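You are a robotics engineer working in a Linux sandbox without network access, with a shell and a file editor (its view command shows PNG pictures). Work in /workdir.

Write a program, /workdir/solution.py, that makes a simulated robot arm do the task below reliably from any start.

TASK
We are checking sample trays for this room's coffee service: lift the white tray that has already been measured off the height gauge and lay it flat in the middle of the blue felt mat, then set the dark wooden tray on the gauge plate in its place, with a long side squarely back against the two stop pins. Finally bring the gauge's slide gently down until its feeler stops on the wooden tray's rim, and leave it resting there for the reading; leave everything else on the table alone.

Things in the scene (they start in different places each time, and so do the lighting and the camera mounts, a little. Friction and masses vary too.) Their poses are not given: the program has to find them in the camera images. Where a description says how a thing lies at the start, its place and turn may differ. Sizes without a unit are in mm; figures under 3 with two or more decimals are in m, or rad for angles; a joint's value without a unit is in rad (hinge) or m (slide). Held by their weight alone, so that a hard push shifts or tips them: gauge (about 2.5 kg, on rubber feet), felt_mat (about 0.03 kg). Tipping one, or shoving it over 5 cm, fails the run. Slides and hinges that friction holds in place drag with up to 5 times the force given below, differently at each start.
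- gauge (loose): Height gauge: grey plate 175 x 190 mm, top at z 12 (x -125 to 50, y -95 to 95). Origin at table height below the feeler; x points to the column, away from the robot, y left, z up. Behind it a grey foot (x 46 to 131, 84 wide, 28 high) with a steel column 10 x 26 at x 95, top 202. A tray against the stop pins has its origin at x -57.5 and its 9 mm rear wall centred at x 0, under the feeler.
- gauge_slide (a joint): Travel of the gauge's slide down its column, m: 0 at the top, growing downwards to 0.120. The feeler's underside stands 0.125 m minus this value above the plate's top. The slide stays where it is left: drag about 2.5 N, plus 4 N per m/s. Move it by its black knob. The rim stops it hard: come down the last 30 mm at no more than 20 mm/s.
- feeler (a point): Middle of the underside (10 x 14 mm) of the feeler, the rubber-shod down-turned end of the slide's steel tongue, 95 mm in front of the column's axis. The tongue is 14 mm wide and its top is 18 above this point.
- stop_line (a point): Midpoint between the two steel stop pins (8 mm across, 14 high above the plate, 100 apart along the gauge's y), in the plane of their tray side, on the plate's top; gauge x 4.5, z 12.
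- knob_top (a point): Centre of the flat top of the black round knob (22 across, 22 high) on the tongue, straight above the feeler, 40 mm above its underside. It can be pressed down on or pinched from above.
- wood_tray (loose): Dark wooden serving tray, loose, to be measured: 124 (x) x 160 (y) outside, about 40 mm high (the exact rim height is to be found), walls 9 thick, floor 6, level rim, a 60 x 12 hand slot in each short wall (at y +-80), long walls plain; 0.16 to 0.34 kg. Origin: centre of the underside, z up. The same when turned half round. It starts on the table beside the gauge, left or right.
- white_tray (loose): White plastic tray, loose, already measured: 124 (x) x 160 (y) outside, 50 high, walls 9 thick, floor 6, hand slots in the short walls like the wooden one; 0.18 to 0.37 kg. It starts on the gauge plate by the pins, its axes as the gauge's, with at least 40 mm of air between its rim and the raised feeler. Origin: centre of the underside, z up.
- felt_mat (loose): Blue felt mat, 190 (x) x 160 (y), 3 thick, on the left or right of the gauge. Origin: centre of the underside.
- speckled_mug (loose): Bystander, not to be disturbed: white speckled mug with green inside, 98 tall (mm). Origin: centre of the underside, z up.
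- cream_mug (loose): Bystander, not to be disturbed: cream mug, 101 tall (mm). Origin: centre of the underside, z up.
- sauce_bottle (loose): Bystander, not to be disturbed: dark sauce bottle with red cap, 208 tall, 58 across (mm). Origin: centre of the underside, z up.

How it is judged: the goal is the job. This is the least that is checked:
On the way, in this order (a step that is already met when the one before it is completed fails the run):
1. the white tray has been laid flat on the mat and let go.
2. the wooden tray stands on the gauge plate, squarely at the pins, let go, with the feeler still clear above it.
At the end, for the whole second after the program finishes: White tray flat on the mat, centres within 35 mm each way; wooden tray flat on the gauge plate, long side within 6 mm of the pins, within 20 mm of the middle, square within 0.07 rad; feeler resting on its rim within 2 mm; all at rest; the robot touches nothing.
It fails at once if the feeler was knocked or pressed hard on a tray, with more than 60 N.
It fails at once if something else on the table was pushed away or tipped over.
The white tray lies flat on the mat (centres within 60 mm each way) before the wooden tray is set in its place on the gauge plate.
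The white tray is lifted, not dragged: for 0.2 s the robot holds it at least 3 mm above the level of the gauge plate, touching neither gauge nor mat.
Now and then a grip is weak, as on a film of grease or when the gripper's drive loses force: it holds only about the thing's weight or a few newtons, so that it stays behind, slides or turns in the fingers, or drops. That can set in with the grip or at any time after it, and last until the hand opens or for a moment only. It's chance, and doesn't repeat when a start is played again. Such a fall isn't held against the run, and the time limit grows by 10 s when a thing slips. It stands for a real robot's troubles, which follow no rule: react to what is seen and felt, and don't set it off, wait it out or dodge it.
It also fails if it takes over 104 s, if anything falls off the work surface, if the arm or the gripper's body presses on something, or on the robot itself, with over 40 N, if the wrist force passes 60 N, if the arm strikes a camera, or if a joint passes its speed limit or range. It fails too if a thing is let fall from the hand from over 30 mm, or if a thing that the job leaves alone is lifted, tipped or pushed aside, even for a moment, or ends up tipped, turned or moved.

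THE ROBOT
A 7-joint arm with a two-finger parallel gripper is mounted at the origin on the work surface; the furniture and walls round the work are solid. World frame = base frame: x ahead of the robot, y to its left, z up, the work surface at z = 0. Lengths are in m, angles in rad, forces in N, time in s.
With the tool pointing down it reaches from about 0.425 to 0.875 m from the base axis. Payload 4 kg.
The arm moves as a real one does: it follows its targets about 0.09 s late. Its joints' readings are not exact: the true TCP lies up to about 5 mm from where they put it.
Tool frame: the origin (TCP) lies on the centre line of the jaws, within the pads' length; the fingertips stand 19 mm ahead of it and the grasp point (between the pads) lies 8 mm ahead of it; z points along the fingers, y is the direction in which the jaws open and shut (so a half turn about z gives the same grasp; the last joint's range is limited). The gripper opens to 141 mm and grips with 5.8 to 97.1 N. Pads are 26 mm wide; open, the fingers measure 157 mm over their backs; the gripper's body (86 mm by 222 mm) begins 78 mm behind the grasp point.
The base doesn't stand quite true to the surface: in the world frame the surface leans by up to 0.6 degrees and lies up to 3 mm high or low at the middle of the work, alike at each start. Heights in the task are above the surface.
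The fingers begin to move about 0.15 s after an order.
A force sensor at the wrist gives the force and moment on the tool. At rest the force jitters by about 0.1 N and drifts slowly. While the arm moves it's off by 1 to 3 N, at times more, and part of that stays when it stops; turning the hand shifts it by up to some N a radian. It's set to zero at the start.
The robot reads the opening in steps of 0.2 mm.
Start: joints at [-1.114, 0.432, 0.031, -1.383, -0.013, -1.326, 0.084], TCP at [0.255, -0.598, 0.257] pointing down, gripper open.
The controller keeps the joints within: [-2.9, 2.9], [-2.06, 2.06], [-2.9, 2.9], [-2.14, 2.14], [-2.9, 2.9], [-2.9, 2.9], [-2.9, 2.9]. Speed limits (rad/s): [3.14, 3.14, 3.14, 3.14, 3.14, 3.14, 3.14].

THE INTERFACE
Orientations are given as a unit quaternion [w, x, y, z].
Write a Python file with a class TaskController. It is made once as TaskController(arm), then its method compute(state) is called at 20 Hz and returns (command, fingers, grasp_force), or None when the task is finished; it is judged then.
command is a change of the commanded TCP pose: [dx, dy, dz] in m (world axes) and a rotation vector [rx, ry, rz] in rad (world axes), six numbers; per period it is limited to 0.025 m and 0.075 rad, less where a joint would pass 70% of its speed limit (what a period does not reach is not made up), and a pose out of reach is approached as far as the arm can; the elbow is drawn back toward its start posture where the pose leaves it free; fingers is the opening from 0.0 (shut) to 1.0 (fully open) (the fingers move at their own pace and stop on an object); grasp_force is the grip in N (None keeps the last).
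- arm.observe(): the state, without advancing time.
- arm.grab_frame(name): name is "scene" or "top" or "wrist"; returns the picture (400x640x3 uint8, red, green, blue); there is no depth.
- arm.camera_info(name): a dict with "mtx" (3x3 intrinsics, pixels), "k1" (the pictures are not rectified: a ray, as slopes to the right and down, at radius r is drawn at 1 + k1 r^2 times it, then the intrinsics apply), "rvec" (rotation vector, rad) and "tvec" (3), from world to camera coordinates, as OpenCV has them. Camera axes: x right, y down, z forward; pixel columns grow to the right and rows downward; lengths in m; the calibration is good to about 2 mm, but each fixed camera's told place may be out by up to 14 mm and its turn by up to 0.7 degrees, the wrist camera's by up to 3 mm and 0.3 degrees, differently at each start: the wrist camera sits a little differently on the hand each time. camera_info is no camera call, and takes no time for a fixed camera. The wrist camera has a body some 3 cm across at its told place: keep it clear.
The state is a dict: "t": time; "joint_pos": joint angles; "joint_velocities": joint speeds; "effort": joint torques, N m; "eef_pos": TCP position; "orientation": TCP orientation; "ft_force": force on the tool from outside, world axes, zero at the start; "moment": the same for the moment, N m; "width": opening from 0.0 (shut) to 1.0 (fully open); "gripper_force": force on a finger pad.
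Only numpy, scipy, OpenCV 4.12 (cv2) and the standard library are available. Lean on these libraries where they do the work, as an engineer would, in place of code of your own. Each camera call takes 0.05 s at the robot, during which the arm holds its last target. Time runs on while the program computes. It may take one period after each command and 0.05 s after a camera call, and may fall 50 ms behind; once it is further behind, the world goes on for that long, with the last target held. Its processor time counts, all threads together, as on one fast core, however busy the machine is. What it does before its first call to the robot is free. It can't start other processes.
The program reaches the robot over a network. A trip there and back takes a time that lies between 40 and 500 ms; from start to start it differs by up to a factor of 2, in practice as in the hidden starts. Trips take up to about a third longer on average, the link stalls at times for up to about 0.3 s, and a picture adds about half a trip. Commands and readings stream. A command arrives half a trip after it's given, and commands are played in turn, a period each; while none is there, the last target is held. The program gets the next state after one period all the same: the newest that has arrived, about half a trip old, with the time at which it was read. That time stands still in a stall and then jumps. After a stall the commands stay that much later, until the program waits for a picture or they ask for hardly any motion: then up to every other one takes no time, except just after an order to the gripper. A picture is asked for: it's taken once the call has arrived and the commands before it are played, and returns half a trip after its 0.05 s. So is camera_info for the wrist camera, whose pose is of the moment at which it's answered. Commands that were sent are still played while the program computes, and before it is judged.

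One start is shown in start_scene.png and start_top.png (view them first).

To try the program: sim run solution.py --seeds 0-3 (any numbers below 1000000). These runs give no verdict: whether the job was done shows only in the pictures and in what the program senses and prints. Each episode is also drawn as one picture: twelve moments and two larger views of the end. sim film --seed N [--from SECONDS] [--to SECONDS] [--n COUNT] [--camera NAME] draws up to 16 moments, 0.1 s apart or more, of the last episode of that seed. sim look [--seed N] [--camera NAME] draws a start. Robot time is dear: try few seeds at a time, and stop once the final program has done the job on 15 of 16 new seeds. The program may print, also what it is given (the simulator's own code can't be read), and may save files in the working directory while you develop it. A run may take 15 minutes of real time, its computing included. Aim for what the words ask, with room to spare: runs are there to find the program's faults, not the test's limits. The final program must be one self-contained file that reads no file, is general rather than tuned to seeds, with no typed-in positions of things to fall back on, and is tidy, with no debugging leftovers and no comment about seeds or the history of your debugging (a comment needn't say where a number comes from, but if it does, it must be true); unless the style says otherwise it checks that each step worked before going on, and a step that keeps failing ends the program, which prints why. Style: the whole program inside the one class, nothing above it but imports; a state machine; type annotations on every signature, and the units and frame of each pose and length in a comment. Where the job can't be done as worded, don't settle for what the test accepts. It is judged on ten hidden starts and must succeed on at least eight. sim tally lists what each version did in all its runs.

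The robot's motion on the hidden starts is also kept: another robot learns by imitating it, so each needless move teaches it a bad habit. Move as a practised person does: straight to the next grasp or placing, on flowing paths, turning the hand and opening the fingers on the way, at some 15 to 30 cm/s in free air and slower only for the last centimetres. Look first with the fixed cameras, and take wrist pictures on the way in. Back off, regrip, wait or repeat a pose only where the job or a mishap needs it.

View /workdir/start_scene.png

View /workdir/start_top.png

```bash
cd /workdir; ls -la; sim --help; sim run --help; sim look --help; sim film --help; nproc; python3 -V; python3 -c "import cv2,scipy,numpy;print(cv2.__version__,scipy.__version__,numpy.__version__)"
```

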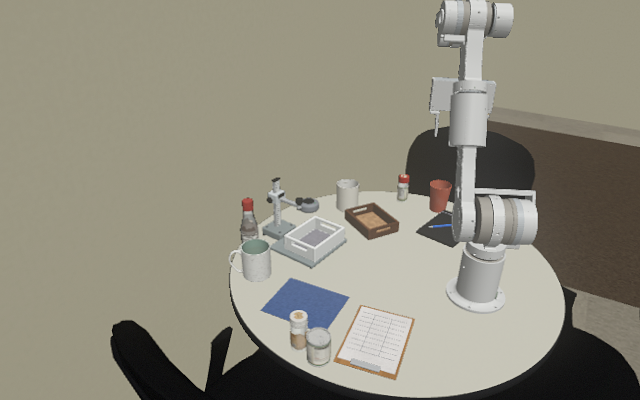

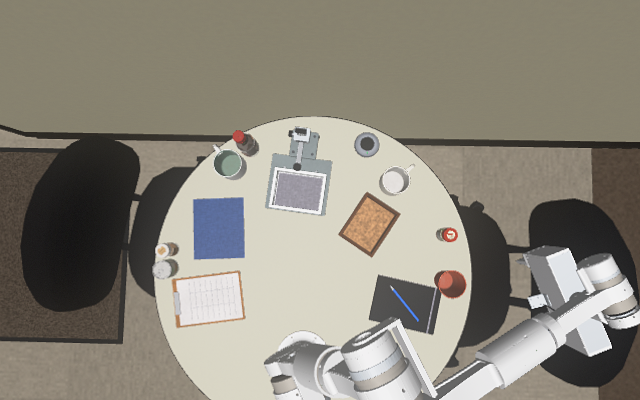

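```text
total 584
drwxr-xr-x  3 agent agent   4096 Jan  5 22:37 .
drwxr-xr-x 23 root  root    4096 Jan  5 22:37 ..
drwxr-xr-x  2 agent agent   4096 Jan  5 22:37 pics
-rw-r--r--  1 agent agent 273499 Jan  1  1970 start_scene.png
-rw-r--r--  1 agent agent 307632 Jan  1  1970 start_top.png
usage: sim [-h] {run,look,film,tally} ...

positional arguments:
  {run,look,film,tally}

options:
  -h, --help            show this help message and exit
usage: sim run [-h] [--seeds SEEDS] [--film] program

positional arguments:
  program

options:
  -h, --help     show this help message and exit
  --seeds SEEDS
  --film
usage: sim look [-h] [--seed SEED] [--camera CAMERA]

options:
  -h, --help       show this help message and exit
  --seed SEED
  --camera CAMERA
usage: sim film [-h] [--seed SEED] [--from START] [--to STOP] [--n N]
                [--camera CAMERA]

options:
  -h, --help       show this help message and exit
  --seed SEED
  --from START
  --to STOP
  --n N
  --camera CAMERA
4
Python 3.13.15
4.12.0 1.16.1 2.3.5
```

```bash
cd /workdir; for s in 1 2 3; do sim look --seed $s; done; sim look --seed 1 --camera wrist; ls pics
mkdir -p data; cat > probe.py <<'E'
import numpy as np, cv2, pickle, time, os
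class TaskController:
    def __init__(s, arm): s.arm=arm
    def compute(s, st):
        d={'st':st}
        print(st)
        for n in ['top','scene','wrist']:
            d[n]=s.arm.grab_frame(n); print(s.arm.observe()['t']); d[n+'_i']=s.arm.camera_info(n); print(n,d[n+'_i'], s.arm.observe()['t'])
        pickle.dump(d,open('/workdir/data/p%d.pkl'%time.time_ns(),'wb'))
        return None
E
sim run probe.py --seeds 0-1; ls data; sim tally
```

```text
picture: /workdir/pics/look_1.png
picture: /workdir/pics/look_2.png
picture: /workdir/pics/look_3.png
picture: /workdir/pics/look_4.png
look_1.png
look_2.png
look_3.png
look_4.png
seed 0: ran (2.48 s)
  peaks (forces smoothed over 0.04 s; joint_speed as a share of its limit): {'wrist_N': 0.07, 'joint_speed': 0.0}
  printed:
    {'t': 0.0, 'joint_pos': array([-1.11726979,  0.43250377,  0.03432489, -1.3834019 , -0.01321366,
           -1.32361635,  0.08536211]), 'joint_velocities': array([-0.00071914, -0.00109386, -0.00070572,  0.00076594,  0.00127925,
            0.00274884,  0.00030146]), 'effort': array([ 1.04470606e-01, -4.42898617e+01, -1.81208553e+00,  1.88146969e+01,
           -1.58797247e+00, -7.15271111e-02,  7.40915766e-03]), 'eef_pos': array([ 0.25588413, -0.59860967,  0.2572764 ]), 'orientation': array([-1.32332085e-04,  8.34190306e-01, -5.51474909e-01,  1.39321781e-03]), 'ft_force': array([0., 0., 0.]), 'moment': array([-0.00247151, -0.00159866, -0.00371754]), 'gripper_force': 0.0, 'width': 1.0002561912894963}
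    0.2417
    top {'mtx': array([[460.24987207,   0.        , 317.32960542],
           [  0.        , 460.24987207, 188.72224813],
           [  0.        ,   0.        ,   1.        ]]), 'k1': 0.013937034469925112, 'rvec': array([ 2.17607789, -2.18171916,  0.10917414]), 'tvec': array([-0.03326045,  0.55186496,  1.39420575])} 0.2417
    0.575
    scene {'mtx': array([[466.75186523,   0.        , 317.93841259],
           [  0.        , 466.75186523, 197.87961857],
           [  0.        ,   0.        ,   1.        ]]), 'k1': -0.058119391001661795, 'rvec': array([ 0.59998164, -2.41272995,  1.44866216]), 'tvec': array([0.40669364, 0.23746712, 1.28334239])} 0.575
    0.9083
    wrist {'mtx': array([[373.5331099 ,   0.        , 318.93242703],
           [  0.        , 373.5331099 , 196.30478533],
           [  0.        ,   0.        ,   1.        ]]), 'k1': -0.06237573021858405, 'rvec': array([-0.61255795,  3.00308031,  0.39954465]), 'tvec': array([0.01923293, 0.59480455, 0.6119793 ])} 1.0917
seed 1: ran (3.23 s)
  peaks (forces smoothed over 0.04 s; joint_speed as a share of its limit): {'wrist_N': 0.07, 'joint_speed': 0.0}
  printed:
    {'t': 0.0, 'joint_pos': array([-1.11723726,  0.43253358,  0.03427951, -1.38343428, -0.01320447,
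           -1.32353029,  0.0852978 ]), 'joint_velocities': array([-0.00044544, -0.00039877,  0.00286519,  0.00238512,  0.0015142 ,
            0.00132814,  0.00083769]), 'effort': array([ 1.05525745e-01, -4.42820105e+01, -1.80831116e+00,  1.88240429e+01,
           -1.58097869e+00, -6.85116878e-02,  7.28622848e-03]), 'eef_pos': array([ 0.25588794, -0.59862101,  0.25724463]), 'orientation': array([-1.22790761e-04,  8.34205126e-01, -5.51452472e-01,  1.40127392e-03]), 'ft_force': array([0., 0., 0.]), 'moment': array([ 0.0036685 , -0.00839337,  0.00248326]), 'gripper_force': 0.0, 'width': 1.0002561912894963}
    0.3833
    top {'mtx': array([[460.24987207,   0.        , 317.32960542],
           [  0.        , 460.24987207, 188.72224813],
           [  0.        ,   0.        ,   1.        ]]), 'k1': 0.013937034469925112, 'rvec': array([ 2.17049783, -2.21146883,  0.08294476]), 'tvec': array([-0.03274361,  0.50811209,  1.39692785])} 0.3833
    0.9083
    scene {'mtx': array([[466.75186523,   0.        , 317.93841259],
           [  0.        , 466.75186523, 197.87961857],
           [  0.        ,   0.        ,   1.        ]]), 'k1': -0.058119391001661795, 'rvec': array([ 0.6565294 , -2.39237735,  1.44330679]), 'tvec': array([0.46180301, 0.24270195, 1.27612586])} 0.9083
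    1.4417
    wrist {'mtx': array([[373.5331099 ,   0.        , 318.93242703],
           [  0.        , 373.5331099 , 196.30478533],
           [  0.        ,   0.        ,   1.        ]]), 'k1': -0.06237573021858405, 'rvec': array([-0.61257976,  3.00308114,  0.39954789]), 'tvec': array([0.01923635, 0.59480443, 0.6119798 ])} 1.7667
2 run
p1799188648610132113.pkl
p1799188648923103479.pkl
version 1, probe.py: 2 runs, on seeds 0-1; peak wrist force 0 N, highest fall 0 mm, largest shift of a thing to be left alone 0 mm
The program as it stands hasn't run.
```

View /workdir/pics/look_1.png

View /workdir/pics/look_2.png

View /workdir/pics/look_4.png

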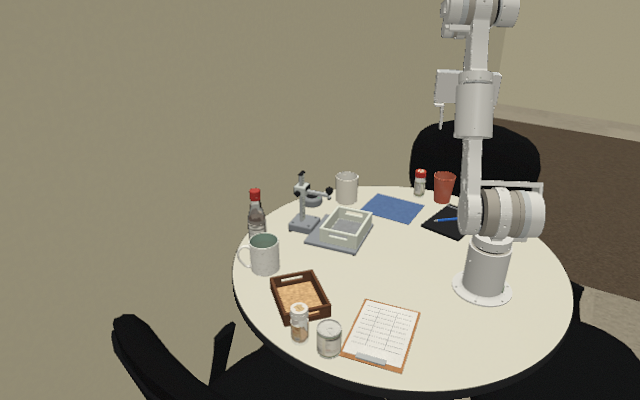

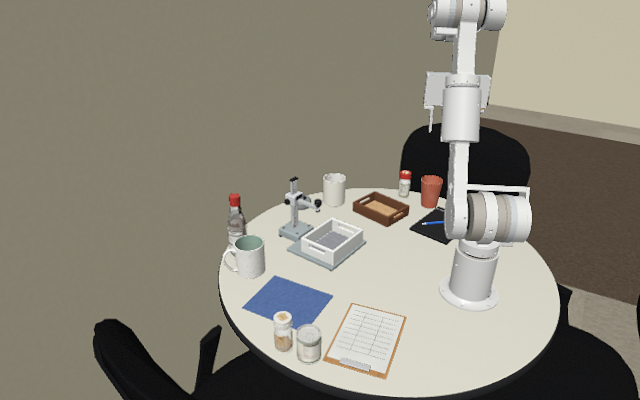

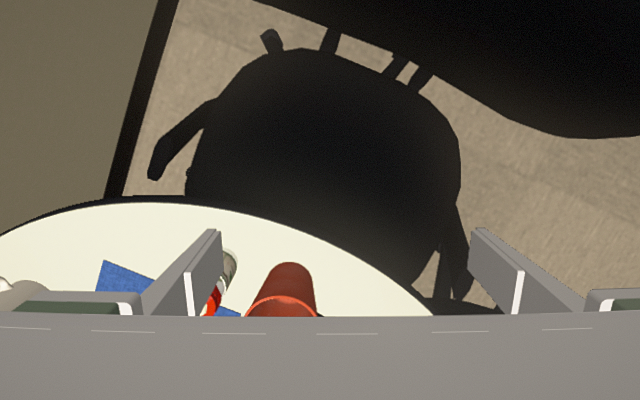

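```bash
cd /workdir; for s in $(seq 0 23); do f=$(sim look --seed $s --camera top | awk '{print $2}'); cp $f data/top_$s.png; f=$(sim look --seed $s --camera scene | awk '{print $2}'); cp $f data/scene_$s.png; done
cat > m.py <<'E'
import cv2,numpy as np,pickle,glob
from scipy.spatial.transform import Rotation as R
ims=[cv2.resize(cv2.imread(f'data/top_{s}.png')[90:330,140:490],None,fx=1.4,fy=1.4,interpolation=cv2.INTER_CUBIC) for s in range(16)]
cv2.imwrite('v.png',np.vstack([np.hstack(ims[i:i+4]) for i in range(0,16,4)]))
np.set_printoptions(precision=4,suppress=True)
for f in sorted(glob.glob('data/p*.pkl')):
    d=pickle.load(open(f,'rb'))
    q=d['st']['orientation'];Rt=R.from_quat(q,scalar_first=True).as_matrix()
    print(Rt)
    for n in ['top','scene','wrist']:
        i=d[n+'_i'];Rc=R.from_rotvec(i['rvec']).as_matrix();p=-Rc.T@i['tvec'];print(n,p)
    print(Rt.T@(p-d['st']['eef_pos']));print(Rt.T@Rc.T)
a=cv2.resize(cv2.imread('data/top_0.png')[110:270,180:420],None,fx=5,fy=5,interpolation=cv2.INTER_CUBIC)
b=cv2.resize(cv2.imread('data/scene_0.png')[160:290,200:440],None,fx=5,fy=5,interpolation=cv2.INTER_CUBIC)
cv2.imwrite('v2.png',np.vstack([a,b]))
E
python3 m.py
```

View /workdir/v.png

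View /workdir/v2.png

```text
[[ 0.3918 -0.92    0.0025]
 [-0.92   -0.3918 -0.0013]
 [ 0.0022 -0.0018 -1.    ]]
top [ 0.4122 -0.0297  1.4282]
scene [-0.1179  1.1098  0.8093]
wrist [ 0.3042 -0.6682  0.4355]
[ 0.0833 -0.0175 -0.178 ]
[[-0.0004 -0.9647 -0.2632]
 [ 1.     -0.0003 -0.0003]
 [ 0.0002 -0.2632  0.9647]]
[[ 0.3917 -0.9201  0.0025]
 [-0.9201 -0.3918 -0.0013]
 [ 0.0022 -0.0018 -1.    ]]
top [ 0.4224 -0.0219  1.4389]
scene [-0.1375  1.0892  0.8146]
wrist [ 0.3042 -0.6682  0.4355]
[ 0.0833 -0.0175 -0.178 ]
[[-0.0004 -0.9647 -0.2632]
 [ 1.     -0.0003 -0.0003]
 [ 0.0002 -0.2632  0.9647]]
```

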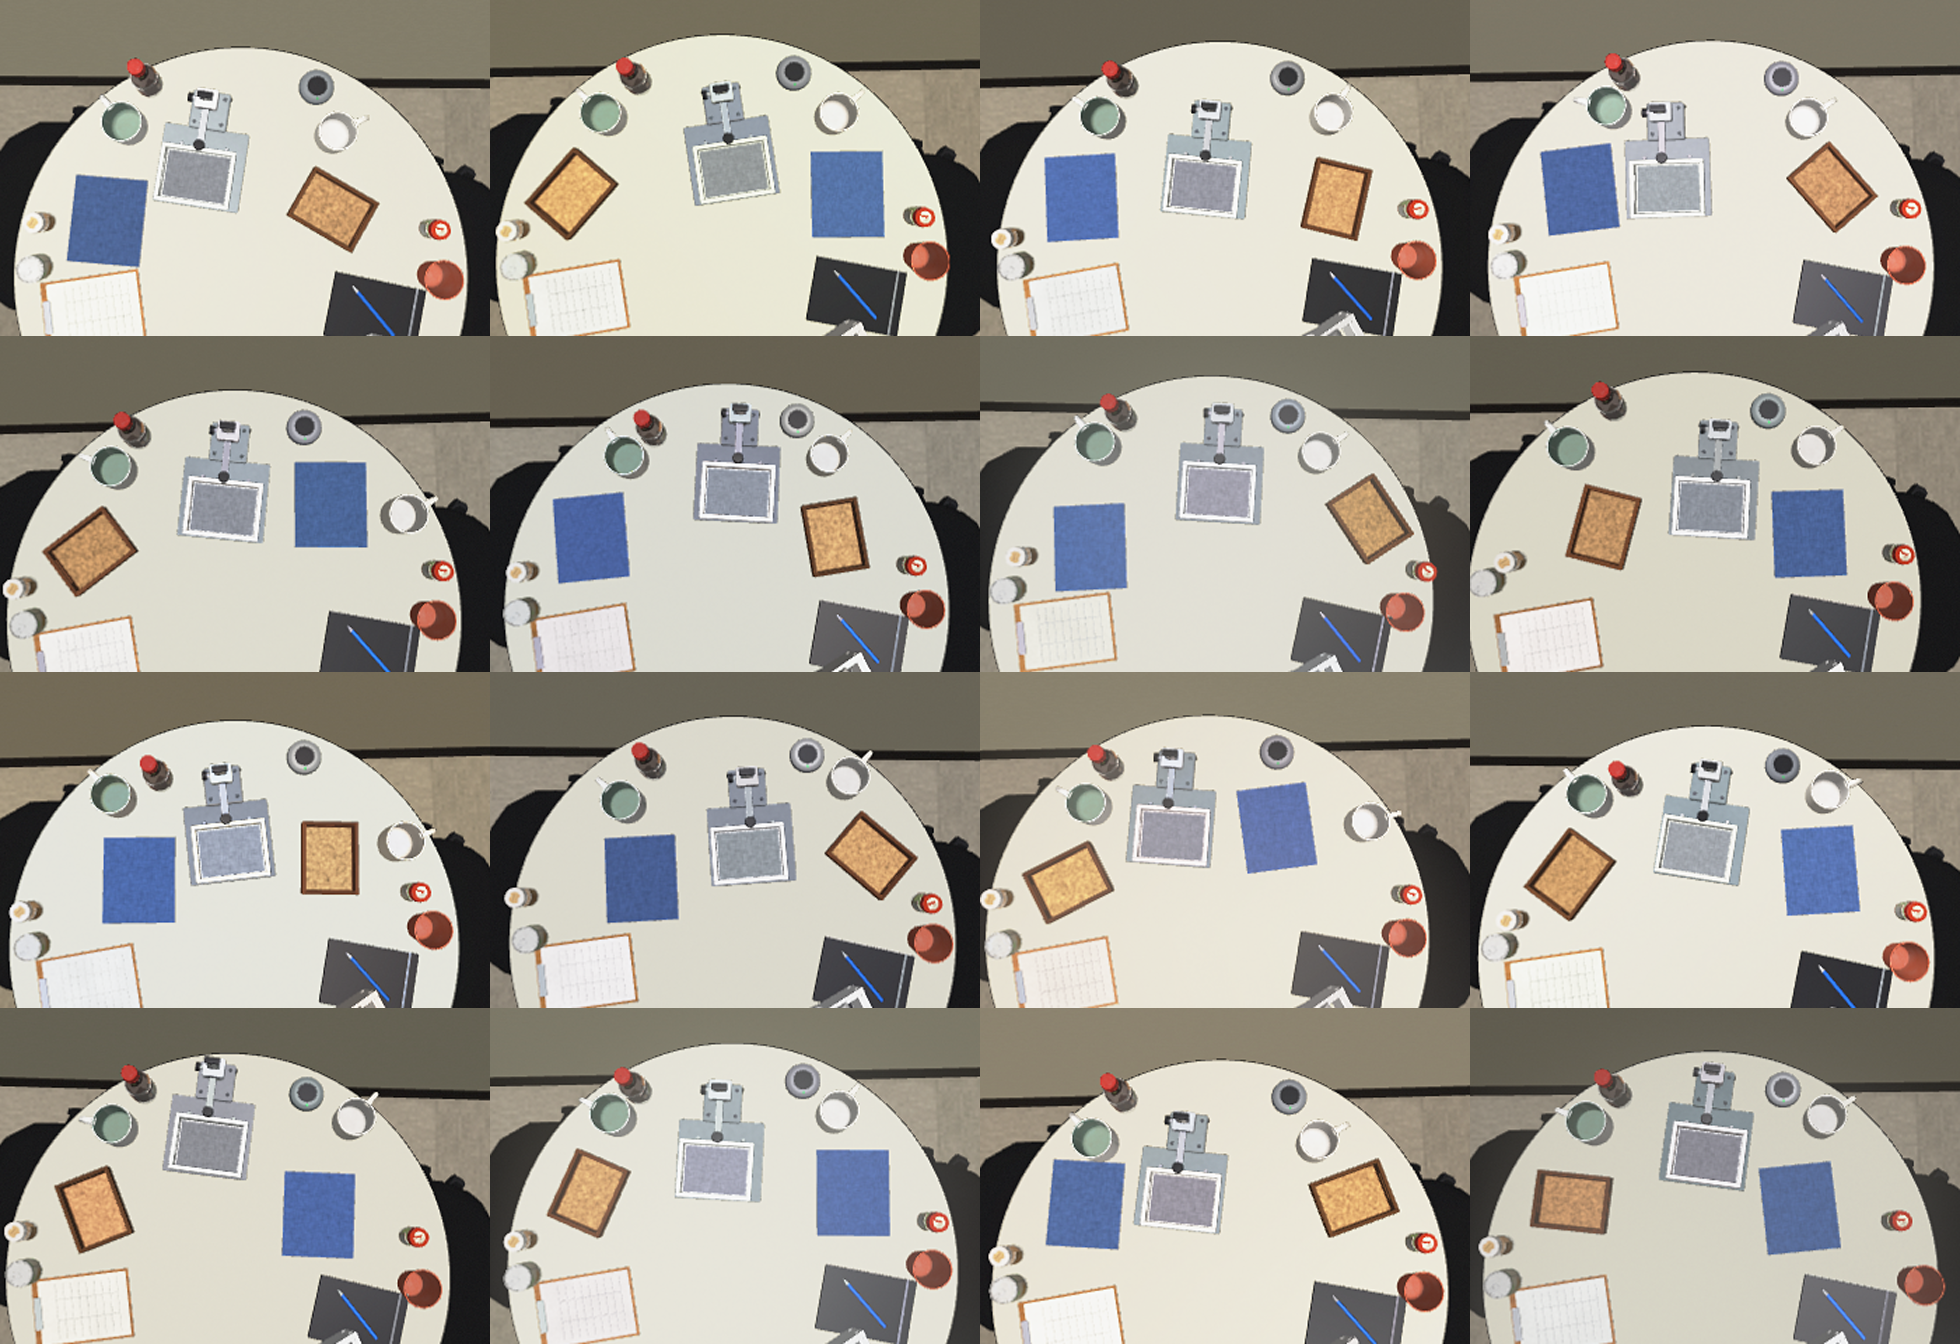

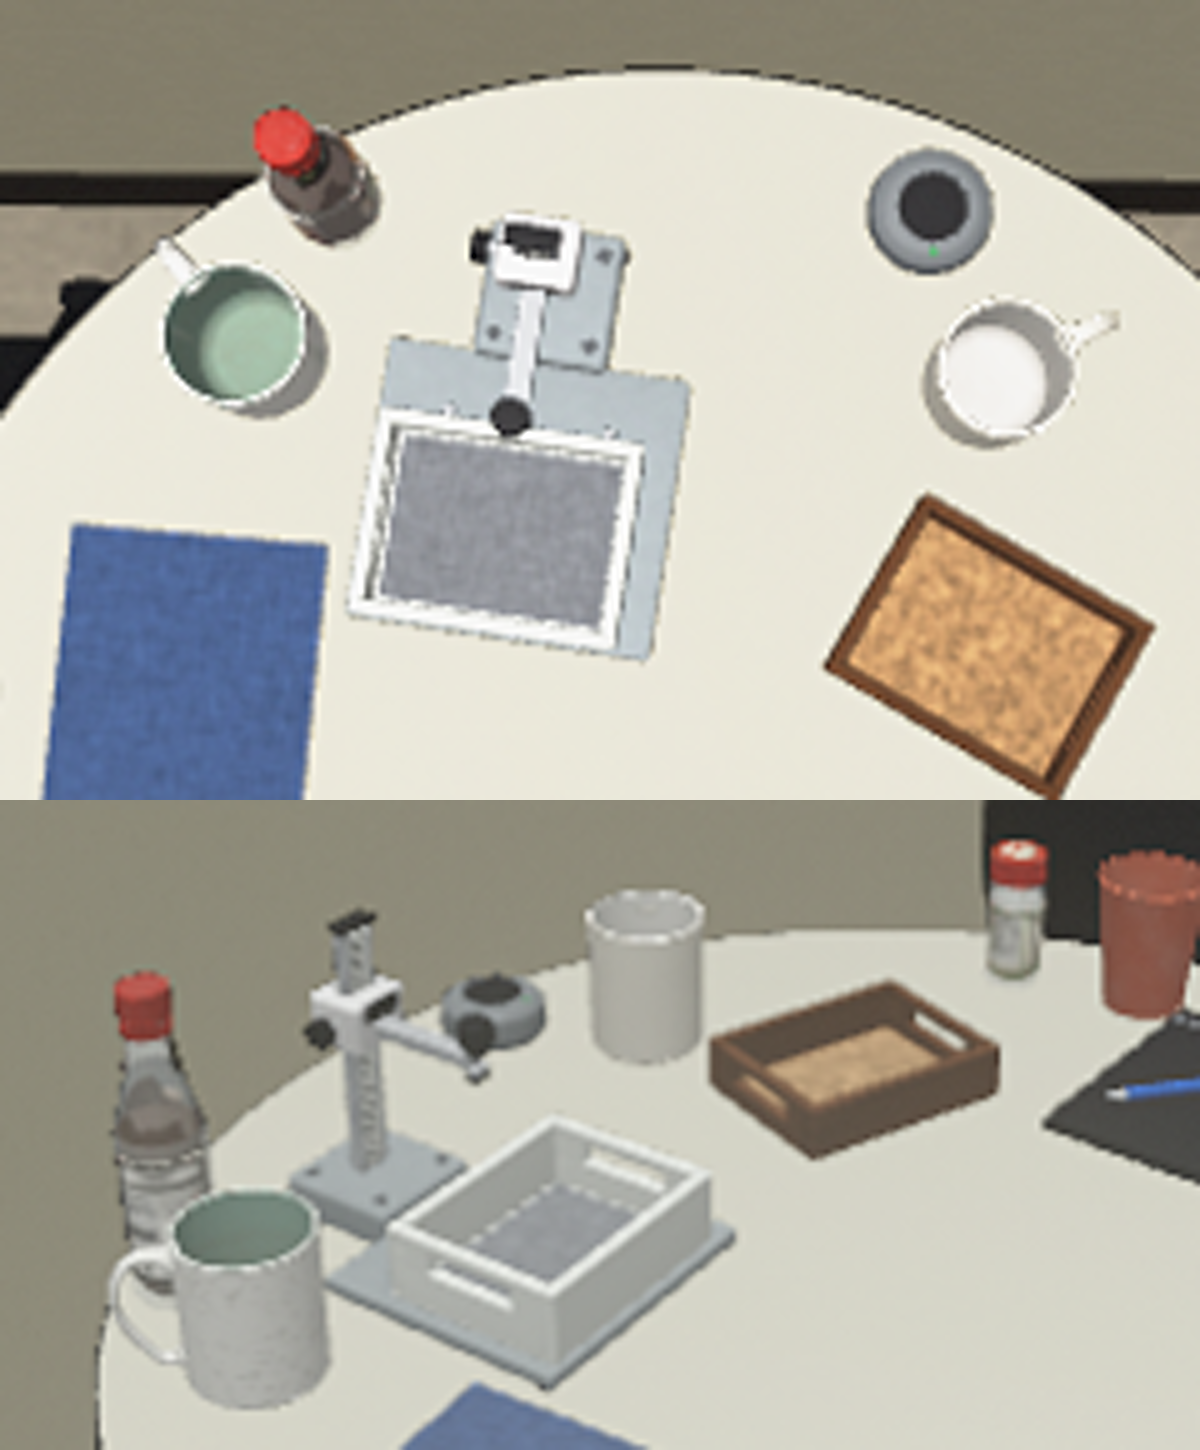

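```bash
cd /workdir; cat > coarse.py <<'E'
import cv2,numpy as np,pickle,glob,time
from scipy.spatial.transform import Rotation as R
def proj(i,P):
    c=P@R.from_rotvec(i['rvec']).as_matrix().T+i['tvec'];u=c[...,:2]/c[...,2:]
    u=u*(1+i['k1']*(u*u).sum(-1,keepdims=True));return u*i['mtx'][0,0]+i['mtx'][:2,2]
def ray(i,p):
    u=cv2.undistortPoints(np.array([[p]],float),i['mtx'],np.array([i['k1'],0,0,0]))[0,0]
    Rc=R.from_rotvec(i['rvec']).as_matrix();d=Rc.T@np.r_[u,1];return -Rc.T@i['tvec'],d/np.linalg.norm(d)
def onz(i,p,z):
    o,d=ray(i,p);return o+d*(z-o[2])/d[2]
def tri(a,b):
    A=sum(np.eye(3)-np.outer(d,d) for o,d in (a,b));B=sum((np.eye(3)-np.outer(d,d))@o for o,d in (a,b));return np.linalg.solve(A,B)
if __name__=='__main__':
    np.set_printoptions(precision=4,suppress=True)
    d=pickle.load(open(sorted(glob.glob('data/p*.pkl'))[0],'rb'));T=d['top_i'];S=d['scene_i']
    f=lambda x,y:(180+x/5-.4,110+y/5-.4)
    W=np.array([onz(T,f(*p),.062) for p in [(383,407),(645,447),(614,650),(350,610)]]);print(W,W.mean(0))
    W=np.array([onz(T,f(*p),.04) for p in [(925,492),(1155,625),(1055,802),(823,667)]]);print(W,W.mean(0))
    g=lambda x,y:(200+x/5-.4,160+(y-800)/5-.4); h=lambda x,y:(140+x/1.4,90+y/1.4)
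    print('mug',tri(ray(T,f(1005,370)),ray(S,g(645,913))))
    print('jar',tri(ray(T,h(440,229)),ray(S,g(1019,850))))
    print('cup',tri(ray(T,h(445,281)),ray(S,g(1155,875))))
    print('knob',tri(ray(T,f(510,415)),ray(S,g(476,1025))))
    print('corner',tri(ray(T,f(350,610)),ray(S,g(553,1293))))
    cv2.imwrite('v.png',cv2.resize(d['scene'][160:400,220:480,::-1],None,fx=4,fy=4,interpolation=cv2.INTER_CUBIC))
E
python3 coarse.py
```

View /workdir/v.png

```text
[[ 0.501   0.1399  0.062 ]
 [ 0.4743 -0.0153  0.062 ]
 [ 0.3547  0.0051  0.062 ]
 [ 0.3812  0.1605  0.062 ]] [0.4278 0.0725 0.062 ]
[[ 0.445  -0.1835  0.04  ]
 [ 0.3625 -0.3197  0.04  ]
 [ 0.2584 -0.2564  0.04  ]
 [ 0.3412 -0.1195  0.04  ]] [ 0.3518 -0.2198  0.04  ]
mug [ 0.5563 -0.2021  0.0939]
jar [ 0.3557 -0.4017  0.1191]
cup [ 0.2547 -0.4063  0.1241]
knob [0.5239 0.0795 0.1427]
corner [0.4127 0.1802 0.052 ]
```

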